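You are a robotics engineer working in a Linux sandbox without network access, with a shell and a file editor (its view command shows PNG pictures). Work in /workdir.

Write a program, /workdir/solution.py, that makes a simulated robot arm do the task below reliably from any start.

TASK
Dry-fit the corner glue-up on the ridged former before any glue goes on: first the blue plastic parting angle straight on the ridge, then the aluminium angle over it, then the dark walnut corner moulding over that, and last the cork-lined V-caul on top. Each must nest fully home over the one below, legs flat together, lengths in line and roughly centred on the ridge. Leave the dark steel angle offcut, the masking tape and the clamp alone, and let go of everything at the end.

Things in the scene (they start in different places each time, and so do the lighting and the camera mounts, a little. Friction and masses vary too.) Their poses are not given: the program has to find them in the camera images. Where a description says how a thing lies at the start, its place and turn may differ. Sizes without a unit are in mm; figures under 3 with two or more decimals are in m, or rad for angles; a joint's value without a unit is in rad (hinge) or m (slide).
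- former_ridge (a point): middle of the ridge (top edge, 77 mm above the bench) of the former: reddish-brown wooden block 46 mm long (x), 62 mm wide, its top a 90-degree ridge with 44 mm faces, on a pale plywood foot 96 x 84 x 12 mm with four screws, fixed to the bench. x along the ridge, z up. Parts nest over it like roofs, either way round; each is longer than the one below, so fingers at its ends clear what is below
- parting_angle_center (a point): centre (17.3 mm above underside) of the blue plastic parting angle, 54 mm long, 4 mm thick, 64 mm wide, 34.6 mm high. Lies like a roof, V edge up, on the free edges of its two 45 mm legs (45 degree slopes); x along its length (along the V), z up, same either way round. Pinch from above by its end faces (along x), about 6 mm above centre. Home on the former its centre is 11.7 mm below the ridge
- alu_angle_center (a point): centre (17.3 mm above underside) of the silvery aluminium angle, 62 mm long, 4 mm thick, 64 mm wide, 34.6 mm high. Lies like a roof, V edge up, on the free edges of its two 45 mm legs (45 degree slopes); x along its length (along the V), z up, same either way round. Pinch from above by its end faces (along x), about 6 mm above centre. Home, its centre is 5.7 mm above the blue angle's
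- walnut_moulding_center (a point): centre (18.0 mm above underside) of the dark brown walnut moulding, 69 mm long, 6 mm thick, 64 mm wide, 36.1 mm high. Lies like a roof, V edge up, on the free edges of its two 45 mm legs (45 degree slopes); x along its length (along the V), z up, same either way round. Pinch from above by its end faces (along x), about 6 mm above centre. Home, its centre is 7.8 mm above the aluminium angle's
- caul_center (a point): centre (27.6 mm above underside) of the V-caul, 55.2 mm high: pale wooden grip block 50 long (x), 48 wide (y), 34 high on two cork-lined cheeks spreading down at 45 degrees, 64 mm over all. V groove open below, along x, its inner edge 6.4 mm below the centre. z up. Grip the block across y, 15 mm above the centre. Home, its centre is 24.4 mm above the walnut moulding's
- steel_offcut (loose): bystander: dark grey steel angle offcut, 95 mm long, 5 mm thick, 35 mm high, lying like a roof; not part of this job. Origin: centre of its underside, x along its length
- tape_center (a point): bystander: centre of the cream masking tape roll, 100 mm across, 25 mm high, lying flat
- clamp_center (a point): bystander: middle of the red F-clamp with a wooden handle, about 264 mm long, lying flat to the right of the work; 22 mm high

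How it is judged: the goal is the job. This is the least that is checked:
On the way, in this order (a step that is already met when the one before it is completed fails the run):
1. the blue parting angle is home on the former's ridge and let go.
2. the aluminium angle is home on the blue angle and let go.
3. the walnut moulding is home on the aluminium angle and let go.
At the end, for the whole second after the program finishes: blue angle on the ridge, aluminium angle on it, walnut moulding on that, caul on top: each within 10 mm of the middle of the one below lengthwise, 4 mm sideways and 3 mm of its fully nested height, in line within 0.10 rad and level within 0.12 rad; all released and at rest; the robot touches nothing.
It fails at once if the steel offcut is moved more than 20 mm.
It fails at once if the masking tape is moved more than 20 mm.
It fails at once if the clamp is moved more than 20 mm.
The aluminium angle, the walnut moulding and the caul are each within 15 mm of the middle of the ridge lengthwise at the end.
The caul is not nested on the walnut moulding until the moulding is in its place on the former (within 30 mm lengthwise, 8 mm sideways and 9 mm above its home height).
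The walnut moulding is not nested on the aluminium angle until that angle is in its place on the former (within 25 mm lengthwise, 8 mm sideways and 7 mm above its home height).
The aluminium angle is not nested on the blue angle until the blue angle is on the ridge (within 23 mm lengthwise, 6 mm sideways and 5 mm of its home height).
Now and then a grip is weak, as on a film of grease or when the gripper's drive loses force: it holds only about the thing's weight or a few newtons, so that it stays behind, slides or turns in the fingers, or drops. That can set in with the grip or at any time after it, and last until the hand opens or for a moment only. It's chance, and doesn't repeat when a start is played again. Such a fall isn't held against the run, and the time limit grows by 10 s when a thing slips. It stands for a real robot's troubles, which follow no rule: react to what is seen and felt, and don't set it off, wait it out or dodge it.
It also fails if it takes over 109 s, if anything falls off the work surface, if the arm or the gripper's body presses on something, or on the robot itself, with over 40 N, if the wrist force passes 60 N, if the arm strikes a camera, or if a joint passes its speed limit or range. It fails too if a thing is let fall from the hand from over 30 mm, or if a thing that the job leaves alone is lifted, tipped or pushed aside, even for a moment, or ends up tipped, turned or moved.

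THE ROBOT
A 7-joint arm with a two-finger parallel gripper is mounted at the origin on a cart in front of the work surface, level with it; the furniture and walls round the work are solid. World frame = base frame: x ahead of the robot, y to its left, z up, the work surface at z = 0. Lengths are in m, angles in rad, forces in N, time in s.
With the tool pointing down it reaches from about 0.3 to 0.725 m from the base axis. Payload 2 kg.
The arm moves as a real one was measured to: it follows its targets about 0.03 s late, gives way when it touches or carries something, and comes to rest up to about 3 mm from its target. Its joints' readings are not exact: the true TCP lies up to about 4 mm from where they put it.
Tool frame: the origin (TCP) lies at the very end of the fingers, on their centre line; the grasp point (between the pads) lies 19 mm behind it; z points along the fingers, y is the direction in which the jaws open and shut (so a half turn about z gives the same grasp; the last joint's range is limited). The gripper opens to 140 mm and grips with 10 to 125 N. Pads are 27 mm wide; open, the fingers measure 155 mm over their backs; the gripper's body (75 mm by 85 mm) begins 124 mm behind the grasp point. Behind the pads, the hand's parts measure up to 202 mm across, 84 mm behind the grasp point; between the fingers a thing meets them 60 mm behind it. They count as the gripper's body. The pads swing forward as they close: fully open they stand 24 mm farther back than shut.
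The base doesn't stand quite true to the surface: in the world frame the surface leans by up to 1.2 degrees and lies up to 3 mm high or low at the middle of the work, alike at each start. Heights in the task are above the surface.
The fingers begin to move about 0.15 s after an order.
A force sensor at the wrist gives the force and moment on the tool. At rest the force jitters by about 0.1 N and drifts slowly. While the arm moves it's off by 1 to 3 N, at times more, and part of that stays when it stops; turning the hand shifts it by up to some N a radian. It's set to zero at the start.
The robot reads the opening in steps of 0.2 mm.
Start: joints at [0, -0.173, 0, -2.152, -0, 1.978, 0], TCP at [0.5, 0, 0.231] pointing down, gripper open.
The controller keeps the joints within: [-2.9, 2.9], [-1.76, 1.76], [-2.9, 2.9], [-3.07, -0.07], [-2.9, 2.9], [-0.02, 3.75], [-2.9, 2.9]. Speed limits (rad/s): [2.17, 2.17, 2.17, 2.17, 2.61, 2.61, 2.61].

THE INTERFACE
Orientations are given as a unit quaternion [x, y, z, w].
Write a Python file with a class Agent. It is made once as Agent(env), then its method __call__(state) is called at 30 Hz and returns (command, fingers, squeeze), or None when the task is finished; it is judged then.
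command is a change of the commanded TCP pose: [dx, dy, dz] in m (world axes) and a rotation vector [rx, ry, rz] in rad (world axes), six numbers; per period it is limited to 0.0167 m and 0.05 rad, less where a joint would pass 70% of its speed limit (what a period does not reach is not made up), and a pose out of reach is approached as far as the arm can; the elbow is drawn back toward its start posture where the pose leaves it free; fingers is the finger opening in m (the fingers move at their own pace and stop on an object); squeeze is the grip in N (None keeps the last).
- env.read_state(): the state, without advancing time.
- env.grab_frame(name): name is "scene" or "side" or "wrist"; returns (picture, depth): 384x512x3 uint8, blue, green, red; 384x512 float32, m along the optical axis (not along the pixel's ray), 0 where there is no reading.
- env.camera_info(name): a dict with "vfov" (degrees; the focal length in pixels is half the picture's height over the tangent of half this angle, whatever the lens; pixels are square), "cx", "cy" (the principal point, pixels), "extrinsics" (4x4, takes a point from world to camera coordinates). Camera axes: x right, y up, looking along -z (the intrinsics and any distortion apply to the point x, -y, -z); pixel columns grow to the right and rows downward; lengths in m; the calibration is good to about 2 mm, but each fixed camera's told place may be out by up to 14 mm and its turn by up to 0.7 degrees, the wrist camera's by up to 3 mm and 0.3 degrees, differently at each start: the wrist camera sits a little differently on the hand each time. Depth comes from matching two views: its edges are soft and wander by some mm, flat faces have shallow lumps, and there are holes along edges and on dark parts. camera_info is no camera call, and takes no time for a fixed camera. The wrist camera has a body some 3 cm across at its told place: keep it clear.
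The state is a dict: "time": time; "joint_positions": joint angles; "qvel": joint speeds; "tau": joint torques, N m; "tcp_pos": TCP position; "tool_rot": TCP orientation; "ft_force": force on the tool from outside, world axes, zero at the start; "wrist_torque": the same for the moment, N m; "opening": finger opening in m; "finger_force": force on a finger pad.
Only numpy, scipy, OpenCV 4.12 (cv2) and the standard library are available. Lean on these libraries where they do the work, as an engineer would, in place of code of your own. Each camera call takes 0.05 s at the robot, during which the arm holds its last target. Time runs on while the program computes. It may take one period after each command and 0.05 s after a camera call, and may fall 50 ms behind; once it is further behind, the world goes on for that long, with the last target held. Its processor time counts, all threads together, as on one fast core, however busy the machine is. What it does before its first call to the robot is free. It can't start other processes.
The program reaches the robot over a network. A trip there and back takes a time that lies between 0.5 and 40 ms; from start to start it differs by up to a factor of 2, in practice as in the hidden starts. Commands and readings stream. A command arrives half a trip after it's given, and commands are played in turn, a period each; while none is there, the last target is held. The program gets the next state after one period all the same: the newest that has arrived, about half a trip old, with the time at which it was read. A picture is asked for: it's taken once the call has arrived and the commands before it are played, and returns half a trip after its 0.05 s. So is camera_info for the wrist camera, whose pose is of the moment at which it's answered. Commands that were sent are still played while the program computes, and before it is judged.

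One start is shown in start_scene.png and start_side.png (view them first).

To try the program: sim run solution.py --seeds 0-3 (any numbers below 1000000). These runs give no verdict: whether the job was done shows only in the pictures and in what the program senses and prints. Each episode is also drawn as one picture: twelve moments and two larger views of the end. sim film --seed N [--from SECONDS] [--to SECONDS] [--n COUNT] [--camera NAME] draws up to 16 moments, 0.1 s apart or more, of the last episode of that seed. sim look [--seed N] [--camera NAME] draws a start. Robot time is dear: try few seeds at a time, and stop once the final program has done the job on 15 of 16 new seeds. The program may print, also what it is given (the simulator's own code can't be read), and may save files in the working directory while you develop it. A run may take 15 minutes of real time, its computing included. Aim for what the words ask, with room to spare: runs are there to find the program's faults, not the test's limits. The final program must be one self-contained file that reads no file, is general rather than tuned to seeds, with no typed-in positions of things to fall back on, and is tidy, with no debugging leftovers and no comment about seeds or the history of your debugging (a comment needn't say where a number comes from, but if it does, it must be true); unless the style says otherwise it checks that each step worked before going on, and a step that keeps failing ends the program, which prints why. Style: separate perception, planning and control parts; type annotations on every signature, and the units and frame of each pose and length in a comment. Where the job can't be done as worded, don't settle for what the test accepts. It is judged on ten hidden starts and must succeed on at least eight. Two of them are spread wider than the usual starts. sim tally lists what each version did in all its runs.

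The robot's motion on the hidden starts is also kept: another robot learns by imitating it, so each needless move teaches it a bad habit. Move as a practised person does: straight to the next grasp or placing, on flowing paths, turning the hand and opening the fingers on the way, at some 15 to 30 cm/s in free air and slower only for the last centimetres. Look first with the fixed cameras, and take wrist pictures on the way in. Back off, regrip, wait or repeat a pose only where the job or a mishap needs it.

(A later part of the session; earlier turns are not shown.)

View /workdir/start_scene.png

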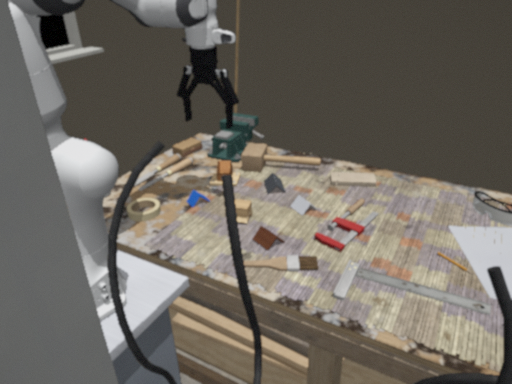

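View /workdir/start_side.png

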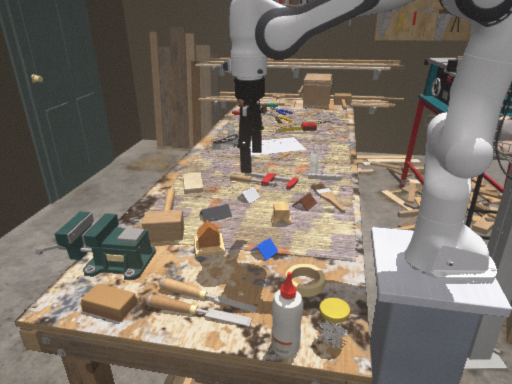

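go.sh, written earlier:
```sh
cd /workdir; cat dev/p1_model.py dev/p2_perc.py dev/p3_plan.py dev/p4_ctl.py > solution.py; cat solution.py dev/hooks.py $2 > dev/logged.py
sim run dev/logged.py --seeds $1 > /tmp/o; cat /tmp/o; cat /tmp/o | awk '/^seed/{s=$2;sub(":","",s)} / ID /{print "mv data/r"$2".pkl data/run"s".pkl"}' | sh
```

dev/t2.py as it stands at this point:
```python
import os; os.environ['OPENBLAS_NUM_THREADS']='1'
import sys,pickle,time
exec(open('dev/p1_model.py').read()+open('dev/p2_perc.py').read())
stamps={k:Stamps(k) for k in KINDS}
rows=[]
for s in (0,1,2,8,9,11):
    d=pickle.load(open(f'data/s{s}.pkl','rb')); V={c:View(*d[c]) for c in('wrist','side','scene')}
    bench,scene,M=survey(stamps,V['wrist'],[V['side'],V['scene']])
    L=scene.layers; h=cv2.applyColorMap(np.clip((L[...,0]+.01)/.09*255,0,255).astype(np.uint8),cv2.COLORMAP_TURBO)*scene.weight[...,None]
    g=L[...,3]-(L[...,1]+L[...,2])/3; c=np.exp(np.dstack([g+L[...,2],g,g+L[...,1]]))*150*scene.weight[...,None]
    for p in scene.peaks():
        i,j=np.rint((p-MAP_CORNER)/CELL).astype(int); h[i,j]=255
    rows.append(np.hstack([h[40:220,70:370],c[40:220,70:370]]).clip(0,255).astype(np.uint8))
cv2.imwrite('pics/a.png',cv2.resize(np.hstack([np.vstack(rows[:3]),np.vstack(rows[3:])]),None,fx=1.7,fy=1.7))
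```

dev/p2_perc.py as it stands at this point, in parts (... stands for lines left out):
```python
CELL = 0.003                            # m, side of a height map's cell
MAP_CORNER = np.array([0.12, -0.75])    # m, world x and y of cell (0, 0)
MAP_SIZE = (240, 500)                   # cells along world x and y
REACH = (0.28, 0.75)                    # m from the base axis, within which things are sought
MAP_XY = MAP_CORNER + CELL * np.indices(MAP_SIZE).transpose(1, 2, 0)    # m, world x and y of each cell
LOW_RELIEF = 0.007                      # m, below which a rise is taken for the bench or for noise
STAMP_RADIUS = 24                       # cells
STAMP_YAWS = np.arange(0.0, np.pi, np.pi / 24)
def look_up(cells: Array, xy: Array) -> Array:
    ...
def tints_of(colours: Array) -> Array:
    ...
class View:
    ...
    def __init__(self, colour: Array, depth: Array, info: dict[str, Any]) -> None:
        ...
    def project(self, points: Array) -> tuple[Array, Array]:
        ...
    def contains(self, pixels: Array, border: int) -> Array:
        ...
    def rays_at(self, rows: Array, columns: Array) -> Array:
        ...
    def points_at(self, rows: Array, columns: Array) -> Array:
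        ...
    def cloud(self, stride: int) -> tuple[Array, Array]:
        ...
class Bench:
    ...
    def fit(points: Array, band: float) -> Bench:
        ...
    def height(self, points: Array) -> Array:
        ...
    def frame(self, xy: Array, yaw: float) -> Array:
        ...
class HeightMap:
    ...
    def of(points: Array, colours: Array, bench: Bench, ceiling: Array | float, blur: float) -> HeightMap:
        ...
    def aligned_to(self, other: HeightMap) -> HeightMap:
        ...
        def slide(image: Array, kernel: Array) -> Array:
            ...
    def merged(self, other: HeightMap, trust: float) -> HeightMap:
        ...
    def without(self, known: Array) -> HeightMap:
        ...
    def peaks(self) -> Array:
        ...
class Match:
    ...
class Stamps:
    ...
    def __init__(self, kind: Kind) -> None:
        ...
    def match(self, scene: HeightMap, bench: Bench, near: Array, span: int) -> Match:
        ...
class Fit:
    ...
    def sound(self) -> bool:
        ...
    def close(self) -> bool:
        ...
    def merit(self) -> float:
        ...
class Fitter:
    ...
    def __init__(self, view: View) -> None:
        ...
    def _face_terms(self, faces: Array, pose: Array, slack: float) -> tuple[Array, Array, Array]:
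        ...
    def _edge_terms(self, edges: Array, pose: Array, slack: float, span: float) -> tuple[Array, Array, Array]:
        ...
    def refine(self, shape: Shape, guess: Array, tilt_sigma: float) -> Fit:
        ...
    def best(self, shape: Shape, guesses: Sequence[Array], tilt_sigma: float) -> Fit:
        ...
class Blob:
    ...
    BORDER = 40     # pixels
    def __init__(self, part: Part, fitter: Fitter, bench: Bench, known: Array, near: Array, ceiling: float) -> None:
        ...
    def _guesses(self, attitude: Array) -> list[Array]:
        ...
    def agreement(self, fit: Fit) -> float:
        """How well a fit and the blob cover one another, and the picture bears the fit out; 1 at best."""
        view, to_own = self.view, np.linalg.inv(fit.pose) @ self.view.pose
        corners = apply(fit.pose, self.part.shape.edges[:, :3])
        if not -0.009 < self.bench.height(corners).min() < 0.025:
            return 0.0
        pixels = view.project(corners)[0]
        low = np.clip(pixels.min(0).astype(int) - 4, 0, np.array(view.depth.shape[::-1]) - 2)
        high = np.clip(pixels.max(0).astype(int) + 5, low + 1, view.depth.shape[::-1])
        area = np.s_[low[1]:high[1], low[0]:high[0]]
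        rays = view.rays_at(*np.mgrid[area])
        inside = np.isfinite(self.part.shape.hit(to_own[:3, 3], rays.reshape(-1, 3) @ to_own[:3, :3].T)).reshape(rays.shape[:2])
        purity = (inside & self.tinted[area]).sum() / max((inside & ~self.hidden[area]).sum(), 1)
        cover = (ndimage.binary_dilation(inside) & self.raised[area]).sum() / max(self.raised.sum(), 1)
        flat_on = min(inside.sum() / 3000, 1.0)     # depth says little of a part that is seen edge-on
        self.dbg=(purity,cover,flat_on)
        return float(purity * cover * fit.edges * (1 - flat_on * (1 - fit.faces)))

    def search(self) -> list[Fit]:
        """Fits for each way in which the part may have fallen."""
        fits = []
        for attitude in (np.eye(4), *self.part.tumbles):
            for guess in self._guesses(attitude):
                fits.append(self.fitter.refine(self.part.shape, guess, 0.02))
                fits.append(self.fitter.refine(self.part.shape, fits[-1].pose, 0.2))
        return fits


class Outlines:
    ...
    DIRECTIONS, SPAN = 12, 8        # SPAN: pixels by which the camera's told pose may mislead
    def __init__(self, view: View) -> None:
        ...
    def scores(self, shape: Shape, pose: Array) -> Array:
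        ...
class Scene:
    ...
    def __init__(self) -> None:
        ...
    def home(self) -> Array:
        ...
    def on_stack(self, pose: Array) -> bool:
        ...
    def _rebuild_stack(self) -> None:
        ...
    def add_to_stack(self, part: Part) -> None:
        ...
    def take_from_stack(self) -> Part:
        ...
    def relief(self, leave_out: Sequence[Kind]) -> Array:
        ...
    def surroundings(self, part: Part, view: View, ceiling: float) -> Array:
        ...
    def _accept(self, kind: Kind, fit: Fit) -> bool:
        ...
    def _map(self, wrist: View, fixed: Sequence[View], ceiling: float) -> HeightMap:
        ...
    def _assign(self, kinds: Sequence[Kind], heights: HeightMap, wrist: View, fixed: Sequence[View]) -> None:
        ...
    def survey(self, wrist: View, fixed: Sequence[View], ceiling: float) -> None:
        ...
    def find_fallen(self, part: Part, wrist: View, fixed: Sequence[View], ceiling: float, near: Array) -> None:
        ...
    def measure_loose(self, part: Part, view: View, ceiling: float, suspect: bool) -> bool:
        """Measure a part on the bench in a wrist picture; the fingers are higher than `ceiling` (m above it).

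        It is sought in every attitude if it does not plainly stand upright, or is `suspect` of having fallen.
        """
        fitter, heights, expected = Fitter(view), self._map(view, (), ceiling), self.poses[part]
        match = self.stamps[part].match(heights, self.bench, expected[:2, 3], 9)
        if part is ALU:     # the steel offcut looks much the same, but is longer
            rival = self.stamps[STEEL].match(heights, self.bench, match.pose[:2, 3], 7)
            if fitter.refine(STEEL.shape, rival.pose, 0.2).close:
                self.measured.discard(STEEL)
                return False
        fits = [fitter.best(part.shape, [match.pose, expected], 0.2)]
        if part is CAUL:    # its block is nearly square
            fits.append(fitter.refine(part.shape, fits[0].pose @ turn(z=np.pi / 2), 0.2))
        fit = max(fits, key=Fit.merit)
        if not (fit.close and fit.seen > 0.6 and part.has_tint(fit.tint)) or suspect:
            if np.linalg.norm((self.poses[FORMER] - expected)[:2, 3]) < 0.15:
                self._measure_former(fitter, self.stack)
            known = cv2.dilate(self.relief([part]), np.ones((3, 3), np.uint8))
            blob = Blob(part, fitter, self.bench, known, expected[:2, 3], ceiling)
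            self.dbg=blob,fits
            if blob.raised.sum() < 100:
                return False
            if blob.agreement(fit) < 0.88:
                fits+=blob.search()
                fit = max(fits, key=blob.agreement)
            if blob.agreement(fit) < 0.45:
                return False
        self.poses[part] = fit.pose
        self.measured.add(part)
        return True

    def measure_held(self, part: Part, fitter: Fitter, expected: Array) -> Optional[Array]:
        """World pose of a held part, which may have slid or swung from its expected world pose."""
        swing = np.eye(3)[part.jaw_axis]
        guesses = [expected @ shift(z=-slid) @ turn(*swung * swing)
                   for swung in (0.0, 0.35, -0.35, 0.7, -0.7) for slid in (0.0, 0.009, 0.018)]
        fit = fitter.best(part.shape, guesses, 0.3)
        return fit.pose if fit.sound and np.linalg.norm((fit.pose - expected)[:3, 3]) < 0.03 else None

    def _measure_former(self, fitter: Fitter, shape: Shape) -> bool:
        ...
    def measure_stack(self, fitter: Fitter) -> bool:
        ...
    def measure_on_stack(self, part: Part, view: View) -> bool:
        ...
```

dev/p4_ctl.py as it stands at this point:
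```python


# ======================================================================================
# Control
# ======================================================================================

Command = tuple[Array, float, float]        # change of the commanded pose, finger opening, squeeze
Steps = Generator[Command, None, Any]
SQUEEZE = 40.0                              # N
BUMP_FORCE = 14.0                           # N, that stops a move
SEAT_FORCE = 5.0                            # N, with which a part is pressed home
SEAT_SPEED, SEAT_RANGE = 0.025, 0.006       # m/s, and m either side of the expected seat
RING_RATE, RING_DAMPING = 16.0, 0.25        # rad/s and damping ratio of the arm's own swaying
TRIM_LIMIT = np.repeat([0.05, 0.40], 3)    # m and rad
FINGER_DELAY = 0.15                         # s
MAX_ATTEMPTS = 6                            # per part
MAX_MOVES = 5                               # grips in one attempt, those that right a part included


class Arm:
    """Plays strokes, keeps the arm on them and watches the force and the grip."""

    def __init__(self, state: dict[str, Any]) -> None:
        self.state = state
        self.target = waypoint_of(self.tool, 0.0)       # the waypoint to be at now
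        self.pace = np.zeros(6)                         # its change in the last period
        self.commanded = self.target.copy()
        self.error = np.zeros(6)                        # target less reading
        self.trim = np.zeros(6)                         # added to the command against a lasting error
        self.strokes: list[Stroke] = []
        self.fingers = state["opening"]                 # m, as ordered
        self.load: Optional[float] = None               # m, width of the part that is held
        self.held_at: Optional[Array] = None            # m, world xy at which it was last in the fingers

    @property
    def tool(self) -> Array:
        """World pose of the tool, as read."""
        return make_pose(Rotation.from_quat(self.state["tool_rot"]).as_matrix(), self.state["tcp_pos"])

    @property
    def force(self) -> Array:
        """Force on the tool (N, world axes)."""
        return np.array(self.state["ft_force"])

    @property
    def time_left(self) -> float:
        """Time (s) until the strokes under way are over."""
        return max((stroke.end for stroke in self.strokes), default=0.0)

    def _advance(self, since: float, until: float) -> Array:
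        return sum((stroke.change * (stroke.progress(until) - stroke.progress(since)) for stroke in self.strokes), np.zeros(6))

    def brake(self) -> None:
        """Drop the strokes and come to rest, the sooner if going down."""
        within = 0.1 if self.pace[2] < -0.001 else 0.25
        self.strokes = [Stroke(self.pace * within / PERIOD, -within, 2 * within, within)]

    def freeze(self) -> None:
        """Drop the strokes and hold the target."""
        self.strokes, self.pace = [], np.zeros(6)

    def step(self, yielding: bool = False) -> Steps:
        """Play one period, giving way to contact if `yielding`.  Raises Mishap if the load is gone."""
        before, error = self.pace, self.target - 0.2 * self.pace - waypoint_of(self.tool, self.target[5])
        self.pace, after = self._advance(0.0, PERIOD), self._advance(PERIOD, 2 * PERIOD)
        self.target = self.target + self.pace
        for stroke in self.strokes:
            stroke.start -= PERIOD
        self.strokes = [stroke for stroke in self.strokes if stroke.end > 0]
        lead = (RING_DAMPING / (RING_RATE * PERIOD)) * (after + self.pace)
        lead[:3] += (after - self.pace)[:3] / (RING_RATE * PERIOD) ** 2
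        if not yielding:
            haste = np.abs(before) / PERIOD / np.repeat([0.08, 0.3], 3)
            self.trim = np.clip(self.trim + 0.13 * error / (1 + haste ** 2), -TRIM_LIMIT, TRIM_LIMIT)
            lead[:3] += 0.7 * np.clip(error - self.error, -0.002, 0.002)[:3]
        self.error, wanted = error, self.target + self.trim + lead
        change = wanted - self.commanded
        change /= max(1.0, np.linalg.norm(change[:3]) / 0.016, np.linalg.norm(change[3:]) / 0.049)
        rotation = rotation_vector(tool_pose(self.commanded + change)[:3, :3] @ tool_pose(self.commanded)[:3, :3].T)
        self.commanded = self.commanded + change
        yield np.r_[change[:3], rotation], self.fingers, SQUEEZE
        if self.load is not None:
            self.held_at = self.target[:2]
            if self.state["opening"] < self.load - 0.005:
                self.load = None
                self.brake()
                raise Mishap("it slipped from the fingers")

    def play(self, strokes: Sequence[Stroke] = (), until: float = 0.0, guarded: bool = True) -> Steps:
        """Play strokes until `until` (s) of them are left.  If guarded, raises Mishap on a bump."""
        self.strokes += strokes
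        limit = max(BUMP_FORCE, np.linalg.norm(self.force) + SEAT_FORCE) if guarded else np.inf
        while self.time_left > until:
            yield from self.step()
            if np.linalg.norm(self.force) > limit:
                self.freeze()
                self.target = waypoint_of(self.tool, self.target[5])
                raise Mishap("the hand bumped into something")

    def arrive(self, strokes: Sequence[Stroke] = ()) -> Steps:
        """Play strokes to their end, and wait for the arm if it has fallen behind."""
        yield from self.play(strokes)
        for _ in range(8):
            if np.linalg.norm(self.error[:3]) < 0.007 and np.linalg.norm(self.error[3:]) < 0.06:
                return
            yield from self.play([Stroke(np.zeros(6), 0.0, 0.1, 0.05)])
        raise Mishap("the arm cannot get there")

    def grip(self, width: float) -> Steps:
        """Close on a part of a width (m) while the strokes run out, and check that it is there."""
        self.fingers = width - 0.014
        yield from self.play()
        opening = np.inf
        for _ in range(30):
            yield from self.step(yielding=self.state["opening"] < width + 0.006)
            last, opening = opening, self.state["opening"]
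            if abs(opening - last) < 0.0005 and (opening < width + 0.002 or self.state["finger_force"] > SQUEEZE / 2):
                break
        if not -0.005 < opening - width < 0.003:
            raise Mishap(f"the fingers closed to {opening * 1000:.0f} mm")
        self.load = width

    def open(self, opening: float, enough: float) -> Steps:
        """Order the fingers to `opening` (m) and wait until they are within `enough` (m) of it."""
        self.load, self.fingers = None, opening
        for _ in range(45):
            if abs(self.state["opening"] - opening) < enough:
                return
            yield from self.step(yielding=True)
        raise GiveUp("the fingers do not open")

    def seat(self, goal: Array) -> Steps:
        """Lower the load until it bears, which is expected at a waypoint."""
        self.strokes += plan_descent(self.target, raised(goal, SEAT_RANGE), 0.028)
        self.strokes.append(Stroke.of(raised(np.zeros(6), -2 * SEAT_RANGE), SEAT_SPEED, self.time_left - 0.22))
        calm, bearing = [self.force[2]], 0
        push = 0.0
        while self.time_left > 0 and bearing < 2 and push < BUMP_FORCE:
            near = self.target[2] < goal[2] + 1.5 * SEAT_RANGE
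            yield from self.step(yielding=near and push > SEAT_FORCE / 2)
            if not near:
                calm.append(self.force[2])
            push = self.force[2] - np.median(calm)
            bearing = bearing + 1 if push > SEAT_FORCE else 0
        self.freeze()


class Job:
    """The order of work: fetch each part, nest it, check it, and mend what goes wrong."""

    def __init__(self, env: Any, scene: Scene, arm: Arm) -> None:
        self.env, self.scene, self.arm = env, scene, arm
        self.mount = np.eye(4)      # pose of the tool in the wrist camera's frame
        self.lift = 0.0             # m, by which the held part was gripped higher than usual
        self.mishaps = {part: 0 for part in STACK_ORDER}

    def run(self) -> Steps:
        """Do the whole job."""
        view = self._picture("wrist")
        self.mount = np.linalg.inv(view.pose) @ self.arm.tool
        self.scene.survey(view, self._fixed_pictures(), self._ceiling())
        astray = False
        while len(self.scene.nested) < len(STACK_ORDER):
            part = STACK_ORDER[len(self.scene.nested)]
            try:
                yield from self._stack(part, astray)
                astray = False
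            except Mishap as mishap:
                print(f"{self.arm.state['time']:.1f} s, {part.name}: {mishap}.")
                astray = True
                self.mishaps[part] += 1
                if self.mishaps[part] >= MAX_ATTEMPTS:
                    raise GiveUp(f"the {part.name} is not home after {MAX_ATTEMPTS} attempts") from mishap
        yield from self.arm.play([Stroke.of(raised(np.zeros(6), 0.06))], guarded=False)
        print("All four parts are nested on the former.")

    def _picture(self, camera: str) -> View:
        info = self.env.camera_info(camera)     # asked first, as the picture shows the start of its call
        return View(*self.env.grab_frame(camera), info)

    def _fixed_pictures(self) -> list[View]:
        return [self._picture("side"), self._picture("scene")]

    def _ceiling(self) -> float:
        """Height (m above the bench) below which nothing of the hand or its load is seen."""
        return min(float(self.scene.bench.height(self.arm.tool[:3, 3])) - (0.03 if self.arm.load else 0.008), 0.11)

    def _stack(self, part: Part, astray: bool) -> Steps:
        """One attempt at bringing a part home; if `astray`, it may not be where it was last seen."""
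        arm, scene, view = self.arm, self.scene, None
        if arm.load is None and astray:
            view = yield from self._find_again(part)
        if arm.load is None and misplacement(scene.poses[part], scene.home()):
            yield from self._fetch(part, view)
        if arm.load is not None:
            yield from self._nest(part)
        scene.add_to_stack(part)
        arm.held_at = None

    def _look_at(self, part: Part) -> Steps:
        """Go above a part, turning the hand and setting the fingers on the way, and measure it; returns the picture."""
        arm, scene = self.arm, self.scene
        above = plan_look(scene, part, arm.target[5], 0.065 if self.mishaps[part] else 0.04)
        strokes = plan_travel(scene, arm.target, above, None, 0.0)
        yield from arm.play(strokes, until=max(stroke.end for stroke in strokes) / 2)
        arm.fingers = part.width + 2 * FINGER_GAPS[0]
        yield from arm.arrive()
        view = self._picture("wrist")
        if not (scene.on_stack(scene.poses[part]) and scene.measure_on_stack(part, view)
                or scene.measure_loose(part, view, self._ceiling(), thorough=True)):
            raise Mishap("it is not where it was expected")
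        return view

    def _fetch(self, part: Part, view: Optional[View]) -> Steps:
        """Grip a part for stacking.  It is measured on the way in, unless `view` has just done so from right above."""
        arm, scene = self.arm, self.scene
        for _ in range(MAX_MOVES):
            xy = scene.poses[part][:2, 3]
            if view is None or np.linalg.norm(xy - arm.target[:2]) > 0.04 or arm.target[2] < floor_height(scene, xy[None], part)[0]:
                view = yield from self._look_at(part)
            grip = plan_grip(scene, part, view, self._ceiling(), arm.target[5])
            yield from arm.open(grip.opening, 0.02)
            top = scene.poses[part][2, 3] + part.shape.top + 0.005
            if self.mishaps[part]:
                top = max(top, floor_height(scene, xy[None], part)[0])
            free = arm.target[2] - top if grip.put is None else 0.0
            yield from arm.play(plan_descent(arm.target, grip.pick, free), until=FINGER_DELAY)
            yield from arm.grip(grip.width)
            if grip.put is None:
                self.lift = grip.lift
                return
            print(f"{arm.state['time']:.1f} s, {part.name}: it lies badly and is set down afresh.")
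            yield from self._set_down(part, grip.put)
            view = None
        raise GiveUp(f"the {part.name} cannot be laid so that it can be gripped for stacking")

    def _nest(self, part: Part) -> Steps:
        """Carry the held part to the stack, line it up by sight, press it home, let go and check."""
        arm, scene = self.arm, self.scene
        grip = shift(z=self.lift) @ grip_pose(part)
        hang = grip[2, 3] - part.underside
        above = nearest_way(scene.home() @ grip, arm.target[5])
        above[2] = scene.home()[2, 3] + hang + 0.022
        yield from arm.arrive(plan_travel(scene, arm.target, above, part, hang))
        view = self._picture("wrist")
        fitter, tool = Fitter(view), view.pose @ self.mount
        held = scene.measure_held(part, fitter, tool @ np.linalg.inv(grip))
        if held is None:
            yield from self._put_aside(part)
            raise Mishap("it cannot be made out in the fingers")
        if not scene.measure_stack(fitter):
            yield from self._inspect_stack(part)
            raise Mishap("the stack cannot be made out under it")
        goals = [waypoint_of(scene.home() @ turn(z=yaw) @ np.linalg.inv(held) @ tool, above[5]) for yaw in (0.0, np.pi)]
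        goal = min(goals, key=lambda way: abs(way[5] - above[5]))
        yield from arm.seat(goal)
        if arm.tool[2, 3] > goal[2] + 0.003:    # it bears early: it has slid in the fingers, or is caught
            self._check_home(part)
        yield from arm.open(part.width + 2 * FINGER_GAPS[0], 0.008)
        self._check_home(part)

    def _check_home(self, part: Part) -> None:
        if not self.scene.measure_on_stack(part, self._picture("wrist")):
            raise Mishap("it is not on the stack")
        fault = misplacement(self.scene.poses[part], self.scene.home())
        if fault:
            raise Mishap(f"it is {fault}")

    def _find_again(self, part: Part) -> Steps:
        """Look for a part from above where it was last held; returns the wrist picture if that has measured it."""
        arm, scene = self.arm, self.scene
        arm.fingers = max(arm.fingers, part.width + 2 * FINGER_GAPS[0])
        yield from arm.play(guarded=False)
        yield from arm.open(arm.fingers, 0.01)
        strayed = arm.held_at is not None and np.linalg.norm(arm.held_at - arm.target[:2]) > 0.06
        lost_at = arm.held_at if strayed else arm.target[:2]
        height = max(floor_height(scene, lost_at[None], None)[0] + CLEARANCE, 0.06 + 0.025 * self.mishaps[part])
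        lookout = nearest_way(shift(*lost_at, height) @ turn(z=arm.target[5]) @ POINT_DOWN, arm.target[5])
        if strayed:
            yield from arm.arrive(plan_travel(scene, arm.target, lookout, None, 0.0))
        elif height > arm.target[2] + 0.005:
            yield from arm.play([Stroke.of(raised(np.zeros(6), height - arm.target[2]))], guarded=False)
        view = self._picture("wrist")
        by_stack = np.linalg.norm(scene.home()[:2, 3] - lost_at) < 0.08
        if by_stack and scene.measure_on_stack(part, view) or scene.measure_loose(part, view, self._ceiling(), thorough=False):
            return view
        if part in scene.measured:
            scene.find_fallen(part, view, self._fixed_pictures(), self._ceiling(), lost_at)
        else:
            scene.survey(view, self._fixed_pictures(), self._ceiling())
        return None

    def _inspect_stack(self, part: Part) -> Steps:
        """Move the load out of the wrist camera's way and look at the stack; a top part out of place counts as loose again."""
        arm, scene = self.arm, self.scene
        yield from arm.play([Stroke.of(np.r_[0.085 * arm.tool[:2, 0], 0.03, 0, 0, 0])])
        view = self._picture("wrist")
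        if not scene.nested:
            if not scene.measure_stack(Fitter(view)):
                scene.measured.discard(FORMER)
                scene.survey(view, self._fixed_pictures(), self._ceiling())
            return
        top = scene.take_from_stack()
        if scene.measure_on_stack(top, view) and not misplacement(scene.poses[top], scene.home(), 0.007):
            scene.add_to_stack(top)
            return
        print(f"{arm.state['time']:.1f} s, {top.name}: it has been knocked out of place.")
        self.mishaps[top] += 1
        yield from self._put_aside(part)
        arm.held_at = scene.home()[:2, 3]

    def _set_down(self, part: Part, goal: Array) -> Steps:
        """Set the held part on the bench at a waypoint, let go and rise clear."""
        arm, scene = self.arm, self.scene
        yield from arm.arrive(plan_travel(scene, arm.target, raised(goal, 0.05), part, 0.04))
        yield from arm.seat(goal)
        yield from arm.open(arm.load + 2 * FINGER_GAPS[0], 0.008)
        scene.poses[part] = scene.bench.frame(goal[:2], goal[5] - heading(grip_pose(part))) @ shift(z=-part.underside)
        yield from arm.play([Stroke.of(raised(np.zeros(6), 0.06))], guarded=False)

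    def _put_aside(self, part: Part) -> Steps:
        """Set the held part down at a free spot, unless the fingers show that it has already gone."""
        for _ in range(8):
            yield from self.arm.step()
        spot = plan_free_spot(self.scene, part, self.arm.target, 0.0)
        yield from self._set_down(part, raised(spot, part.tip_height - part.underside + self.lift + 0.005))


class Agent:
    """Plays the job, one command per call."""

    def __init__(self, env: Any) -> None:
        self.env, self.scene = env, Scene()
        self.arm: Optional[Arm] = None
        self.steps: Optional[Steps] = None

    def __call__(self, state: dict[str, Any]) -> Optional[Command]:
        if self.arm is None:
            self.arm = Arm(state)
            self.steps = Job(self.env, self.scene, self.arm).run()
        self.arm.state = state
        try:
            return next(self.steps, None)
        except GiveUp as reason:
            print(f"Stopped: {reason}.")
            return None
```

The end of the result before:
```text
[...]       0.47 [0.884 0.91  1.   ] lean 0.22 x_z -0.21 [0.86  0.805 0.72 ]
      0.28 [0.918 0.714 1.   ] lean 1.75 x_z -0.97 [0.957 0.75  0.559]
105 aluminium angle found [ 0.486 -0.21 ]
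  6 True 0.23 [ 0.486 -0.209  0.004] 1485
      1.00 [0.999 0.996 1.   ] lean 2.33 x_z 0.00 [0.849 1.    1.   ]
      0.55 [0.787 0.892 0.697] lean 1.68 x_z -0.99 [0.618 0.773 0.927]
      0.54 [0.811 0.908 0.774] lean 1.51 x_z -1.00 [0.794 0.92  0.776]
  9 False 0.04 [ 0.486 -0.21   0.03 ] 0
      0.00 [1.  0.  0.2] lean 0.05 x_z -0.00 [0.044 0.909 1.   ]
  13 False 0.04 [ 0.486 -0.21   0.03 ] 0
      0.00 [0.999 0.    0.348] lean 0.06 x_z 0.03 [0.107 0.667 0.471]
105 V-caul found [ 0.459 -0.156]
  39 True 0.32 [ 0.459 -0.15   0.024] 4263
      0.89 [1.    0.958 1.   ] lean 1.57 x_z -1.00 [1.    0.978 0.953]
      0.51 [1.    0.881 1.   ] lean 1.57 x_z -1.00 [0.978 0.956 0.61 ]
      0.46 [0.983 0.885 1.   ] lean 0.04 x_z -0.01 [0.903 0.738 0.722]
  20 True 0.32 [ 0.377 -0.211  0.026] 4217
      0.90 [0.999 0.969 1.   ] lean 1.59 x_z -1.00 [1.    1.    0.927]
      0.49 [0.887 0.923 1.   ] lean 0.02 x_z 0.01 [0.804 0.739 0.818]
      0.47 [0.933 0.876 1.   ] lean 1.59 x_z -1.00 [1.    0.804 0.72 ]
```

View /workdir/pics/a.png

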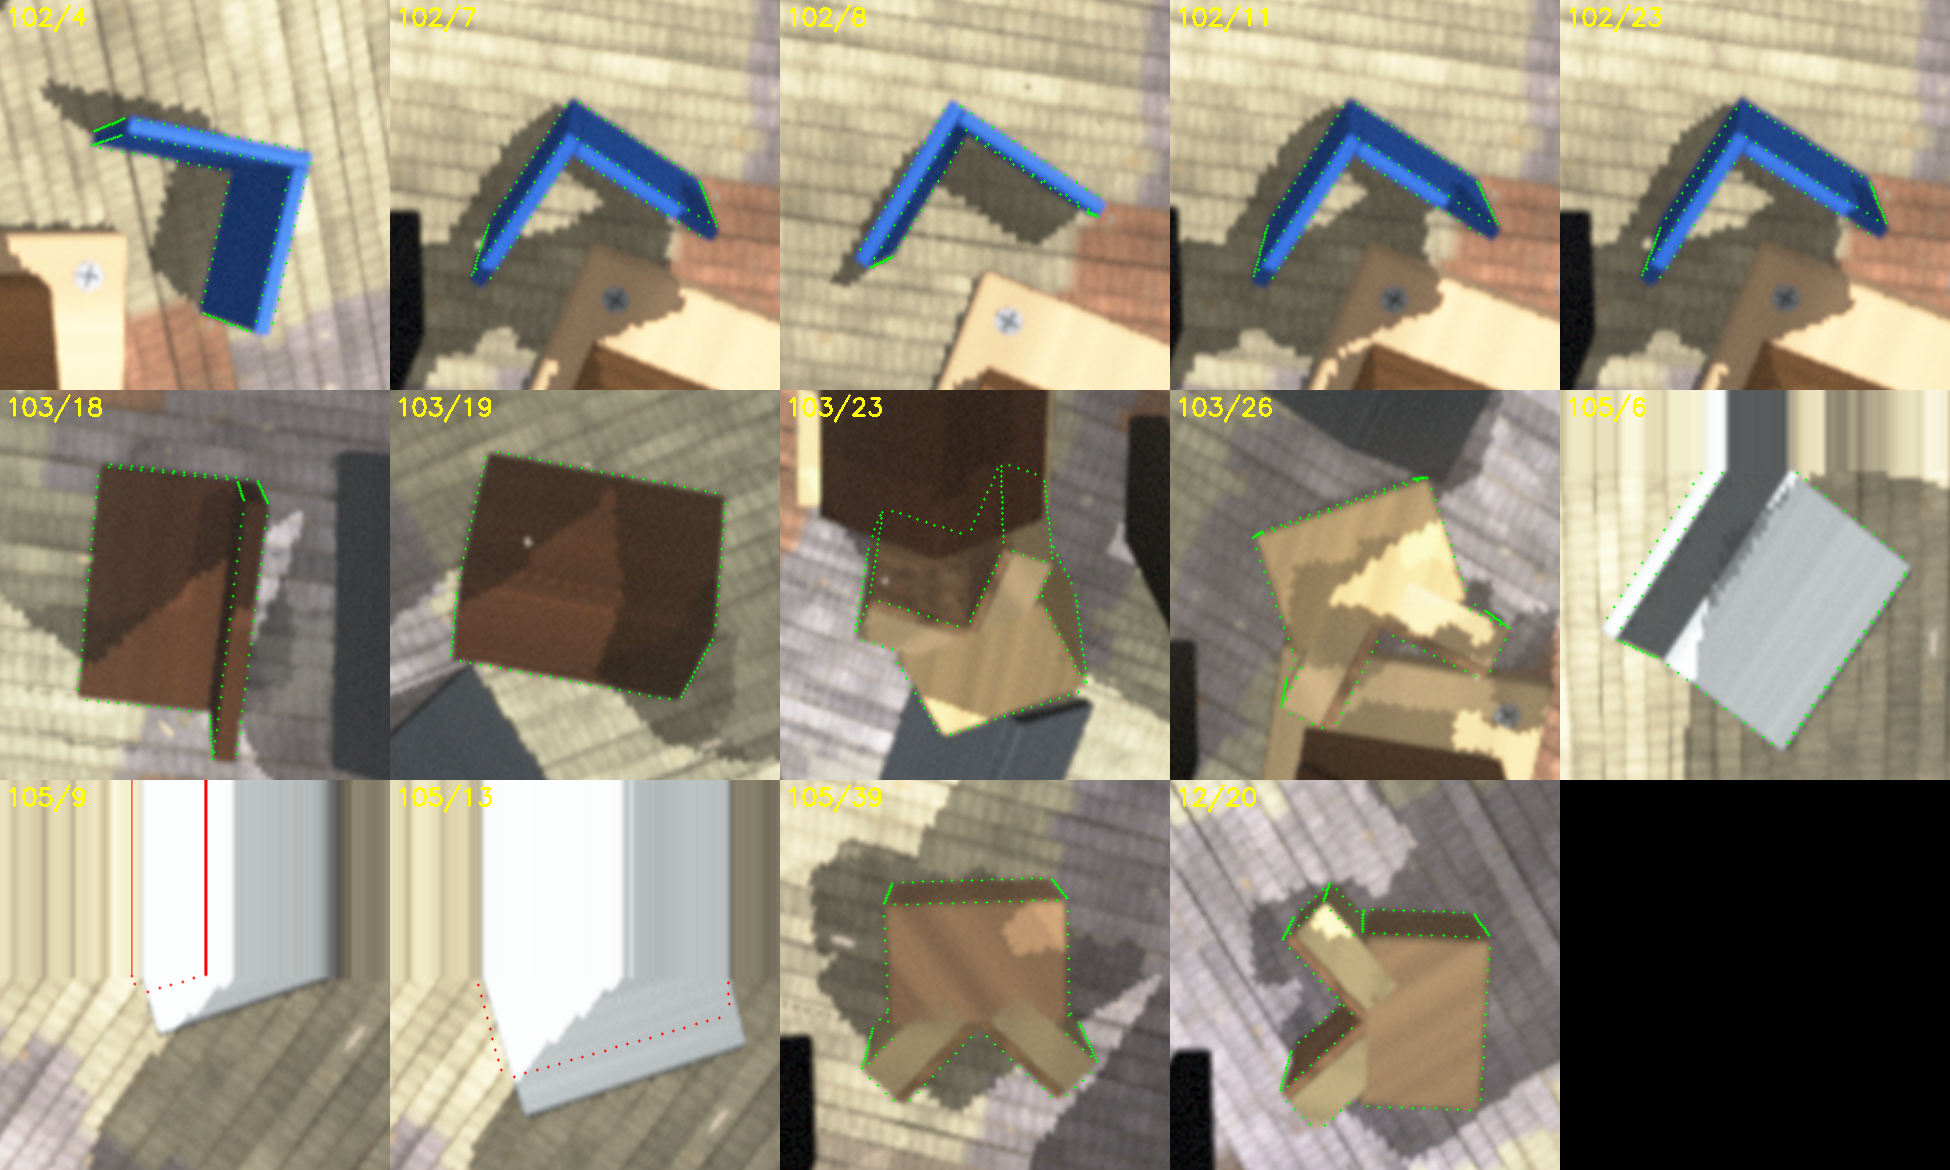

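```bash
cd /workdir; python3 - <<'E'
p=open('dev/p2_perc.py').read()
a=p.index('        flat_on = min'); b=p.index('    def search(self)')
p=p[:a]+'''        faces = fit.faces if fit.seen else 0.8      # depth says nothing of a part that is seen edge-on
        return float(purity * cover * fit.edges * faces)

'''+p[b:]
p=p.replace("            self.dbg=blob,fits\n","").replace('''                fits+=blob.search()
                fit = max(fits, key=blob.agreement)''','''                fit = max(fits + blob.search(), key=blob.agreement)''').replace("-0.009 < self.bench","-0.012 < self.bench")
p=p.replace("return fit.pose if fit.sound and np.linalg.norm","return fit.pose if fit.sound and fit.faces > 0.85 and np.linalg.norm")
open('dev/p2_perc.py','w').write(p)
p=open('dev/p4_ctl.py').read()
p=p.replace("thorough=True","suspect=self.mishaps[part] > 0").replace("thorough=False","suspect=True")
p=p.replace('''        if part in scene.measured:
            scene.find_fallen(part, view, self._fixed_pictures(), self._ceiling(), lost_at)
        else:
            scene.survey(view, self._fixed_pictures(), self._ceiling())
        return None''','''        if part not in scene.measured:
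            scene.survey(view, self._fixed_pictures(), self._ceiling())
            return None
        scene.find_fallen(part, view, self._fixed_pictures(), self._ceiling(), lost_at)
        return view if scene.measure_loose(part, view, self._ceiling(), suspect=True) else None''')
a=p.index('        if arm.tool[2, 3] > goal[2] + 0.003'); b=p.index('    def _find_again')
p=p[:a]+'''        if arm.tool[2, 3] > goal[2] + 0.003:    # it bears early: it has slid in the fingers, or is caught
            fault = self._fault(part)
            if fault:
                if self.mishaps[part] % 2:      # every other time it is gripped afresh
                    yield from self._put_aside(part)
                raise Mishap(f"it is caught, {fault}")
        yield from arm.open(part.width + 2 * FINGER_GAPS[0], 0.008)
        fault = self._fault(part)
        if fault:
            raise Mishap(f"it is {fault}")

    def _fault(self, part: Part) -> Optional[str]:
        """Look at the part under the hand and say what keeps it from being home, if anything."""
        if not self.scene.measure_on_stack(part, self._picture("wrist")):
            return "not on the stack"
        return misplacement(self.scene.poses[part], self.scene.home())

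'''+p[b:]
open('dev/p4_ctl.py','w').write(p)
E
python3 - <<'E'
import pickle,numpy as np,glob
r=[]
for s in (1,2,3,4,5,6,7,8,9,10,11,13,14,104):
    L=pickle.load(open(f'/workdir/data/run{s}.pkl','rb'))
    for i,p in enumerate(L['pics']):
        if p['st1']['finger_force']>1:
            f=[f for f in L['fits'] if f[0]==i and f[1] not in('stack','former')]
            if f: r.append(f[0][4:7])
print(np.sort(np.array(r),0)[:6].round(2),len(r))
E
sh dev/go.sh 102,103,106 dev/drop2.py| grep -v -e drawn -e ID -e seat
```

```text
[[0.9  0.96 0.98]
 [0.9  0.96 0.99]
 [0.91 0.97 0.99]
 [0.91 0.97 0.99]
 [0.91 0.97 0.99]
 [0.91 0.97 0.99]] 57
seed 102: ran (79.47 s, 3.48 s of it while the program computed)
  peaks (forces smoothed over 0.04 s; joint_speed as a share of its limit): {'wrist_N': 8.84, 'joint_speed': 0.8}
  printed:
      DROP blue parting angle 4.2 [ 0.539 -0.32   0.106]
    4.5 s, blue parting angle: it slipped from the fingers.
      placed 4.7 [-12.1   0.4  -0.2] [-0.02  -0.003  0.004]
      grip [ 0.55 -0.37  0.05 -0.01  0.02 -0.26] 0.05 0.0 False
      placed 7.5 [-0.7  0.4 -0.4] [-0.016  0.008  0.015]
      DROP aluminium angle 12.4 [ 0.559 -0.324  0.11 ]
    12.6 s, aluminium angle: it slipped from the fingers.
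      placed 12.9 [-5.6  0.1  0.1] [-0.008  0.006  0.007]
      grip [ 0.55 -0.37  0.06 -0.    0.01 -0.25] 0.037 0.0 False
      placed 15.4 [0.1 0.2 0.3] [-0.012  0.016  0.008]
      DROP walnut moulding 19.3 [ 0.532 -0.32   0.115]
    19.6 s, walnut moulding: it slipped from the fingers.
      grip [ 0.69 -0.32  0.01 -0.26 -0.66 -0.35] 0.026 0.0 True
    24.0 s, walnut moulding: it lies badly and is set down afresh.
      placed 34.4 [-0.1  0.7  0. ] [-0.029  0.007  0.011]
      DROP V-caul 38.4 [ 0.573 -0.295  0.141]
    38.6 s, V-caul: it slipped from the fingers.
      grip [ 0.53 -0.26  0.02 -0.01 -0.    0.28] 0.026 0.0 True
    44.1 s, V-caul: it lies badly and is set down afresh.
      grip [ 0.51 -0.25  0.02 -0.64  0.31 -2.02] 0.026 0.0 True
    52.1 s, V-caul: it lies badly and is set down afresh.
      placed 63.2 [22.1  1.  -0.4] [0.001 0.009 0.012]
    63.2 s, walnut moulding: it has been knocked out of place.
    66.4 s, V-caul: the stack cannot be made out under it.
      placed 67.5 [22.2  0.2 -0.7] [0.015 0.02  0.002]
      grip [ 0.55 -0.37  0.07  0.   -0.02 -0.26] 0.07 0.0 False
      placed 72.2 [0.6 0.5 0. ] [-0.02   0.011  0.009]
      placed 77.4 [-0.1  0.1 -0.2] [ 0.009  0.034 -0.021]
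    All four parts are nested on the former.
seed 103: ran (49.84 s, 1.93 s of it while the program computed)
  peaks (forces smoothed over 0.04 s; joint_speed as a share of its limit): {'wrist_N': 7.83, 'joint_speed': 0.59}
  printed:
      DROP blue parting angle 4.0 [ 0.603 -0.269  0.107]
    4.2 s, blue parting angle: it slipped from the fingers.
      placed 4.5 [11.7  1.8 -0.5] [-0.001 -0.001 -0.007]
      grip [ 0.66 -0.29  0.06 -0.    0.01  0.36] 0.049 0.0 False
      placed 7.6 [ 0.5  0.6 -0.1] [ 0.012 -0.013  0.003]
      DROP aluminium angle 10.4 [ 0.566 -0.341  0.105]
    10.6 s, aluminium angle: it slipped from the fingers.
      placed 15.6 [1.1 0.3 0. ] [ 0.01  -0.003  0.024]
      DROP walnut moulding 20.0 [ 0.612 -0.213  0.117]
    20.2 s, walnut moulding: it slipped from the fingers.
      grip [ 0.66 -0.17  0.02 -0.01  0.   -0.27] 0.026 0.0 True
    24.1 s, walnut moulding: it lies badly and is set down afresh.
      grip [ 0.54 -0.27  0.01  0.63 -0.32  1.09] 0.026 0.0 True
    30.9 s, walnut moulding: it lies badly and is set down afresh.
      placed 40.6 [-0.2  0.7  0.4] [ 0.018 -0.001 -0.005]
      DROP V-caul 44.8 [ 0.648 -0.226  0.143]
    45.0 s, V-caul: it slipped from the fingers.
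      placed 45.3 [18.3  0.3 -0.5] [-0.002 -0.034 -0.007]
      placed 47.8 [-1.4  0.1 -0.3] [ 0.003 -0.029 -0.006]
    All four parts are nested on the former.
seed 106: ran (73.19 s, 2.73 s of it while the program computed)
  peaks (forces smoothed over 0.04 s; joint_speed as a share of its limit): {'wrist_N': 15.33, 'joint_speed': 0.58}
  printed:
      DROP blue parting angle 3.0 [0.543 0.036 0.103]
    3.2 s, blue parting angle: it slipped from the fingers.
      grip [ 0.45  0.05  0.01 -0.1   0.07 -0.6 ] 0.026 0.0 True
    6.8 s, blue parting angle: it lies badly and is set down afresh.
      grip [ 0.45  0.05  0.01  0.7   0.08 -1.47] 0.026 0.0 True
    13.0 s, blue parting angle: it lies badly and is set down afresh.
      placed 23.0 [ 0.6 -0.2  0.1] [ 0.014 -0.007  0.008]
      DROP aluminium angle 26.7 [ 0.635 -0.033  0.111]
    26.9 s, aluminium angle: it slipped from the fingers.
      grip [ 0.65 -0.1   0.01 -0.   -0.    0.26] 0.026 0.0 True
    30.7 s, aluminium angle: it lies badly and is set down afresh.
      grip [ 0.51  0.01  0.01  0.7   0.07 -1.53] 0.026 0.0 True
    39.1 s, aluminium angle: it lies badly and is set down afresh.
      placed 48.7 [ 2.4 -0.3 12.9] [0.001 0.004 0.001]
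    53.0 s, aluminium angle: it is caught, off in height by 0.0129.
      placed 57.0 [ 1.   0.3 12.4] [0.002 0.002 0.01 ]
    57.0 s, aluminium angle: it is caught, off in height by 0.0124.
      placed 58.0 [ 1.3  1.4 12.3] [0.003 0.005 0.003]
    62.0 s, aluminium angle: it is caught, off in height by 0.0123.
      placed 66.5 [ 2.6 -1.3 13.2] [ 0.009  0.005 -0.   ]
    66.6 s, aluminium angle: it is caught, off in height by 0.0132.
      placed 67.5 [ 2.5  1.  13.4] [0.009 0.014 0.001]
    71.8 s, aluminium angle: it is caught, off in height by 0.0134.
    Stopped: the aluminium angle is not home after 6 attempts.
3 run
```

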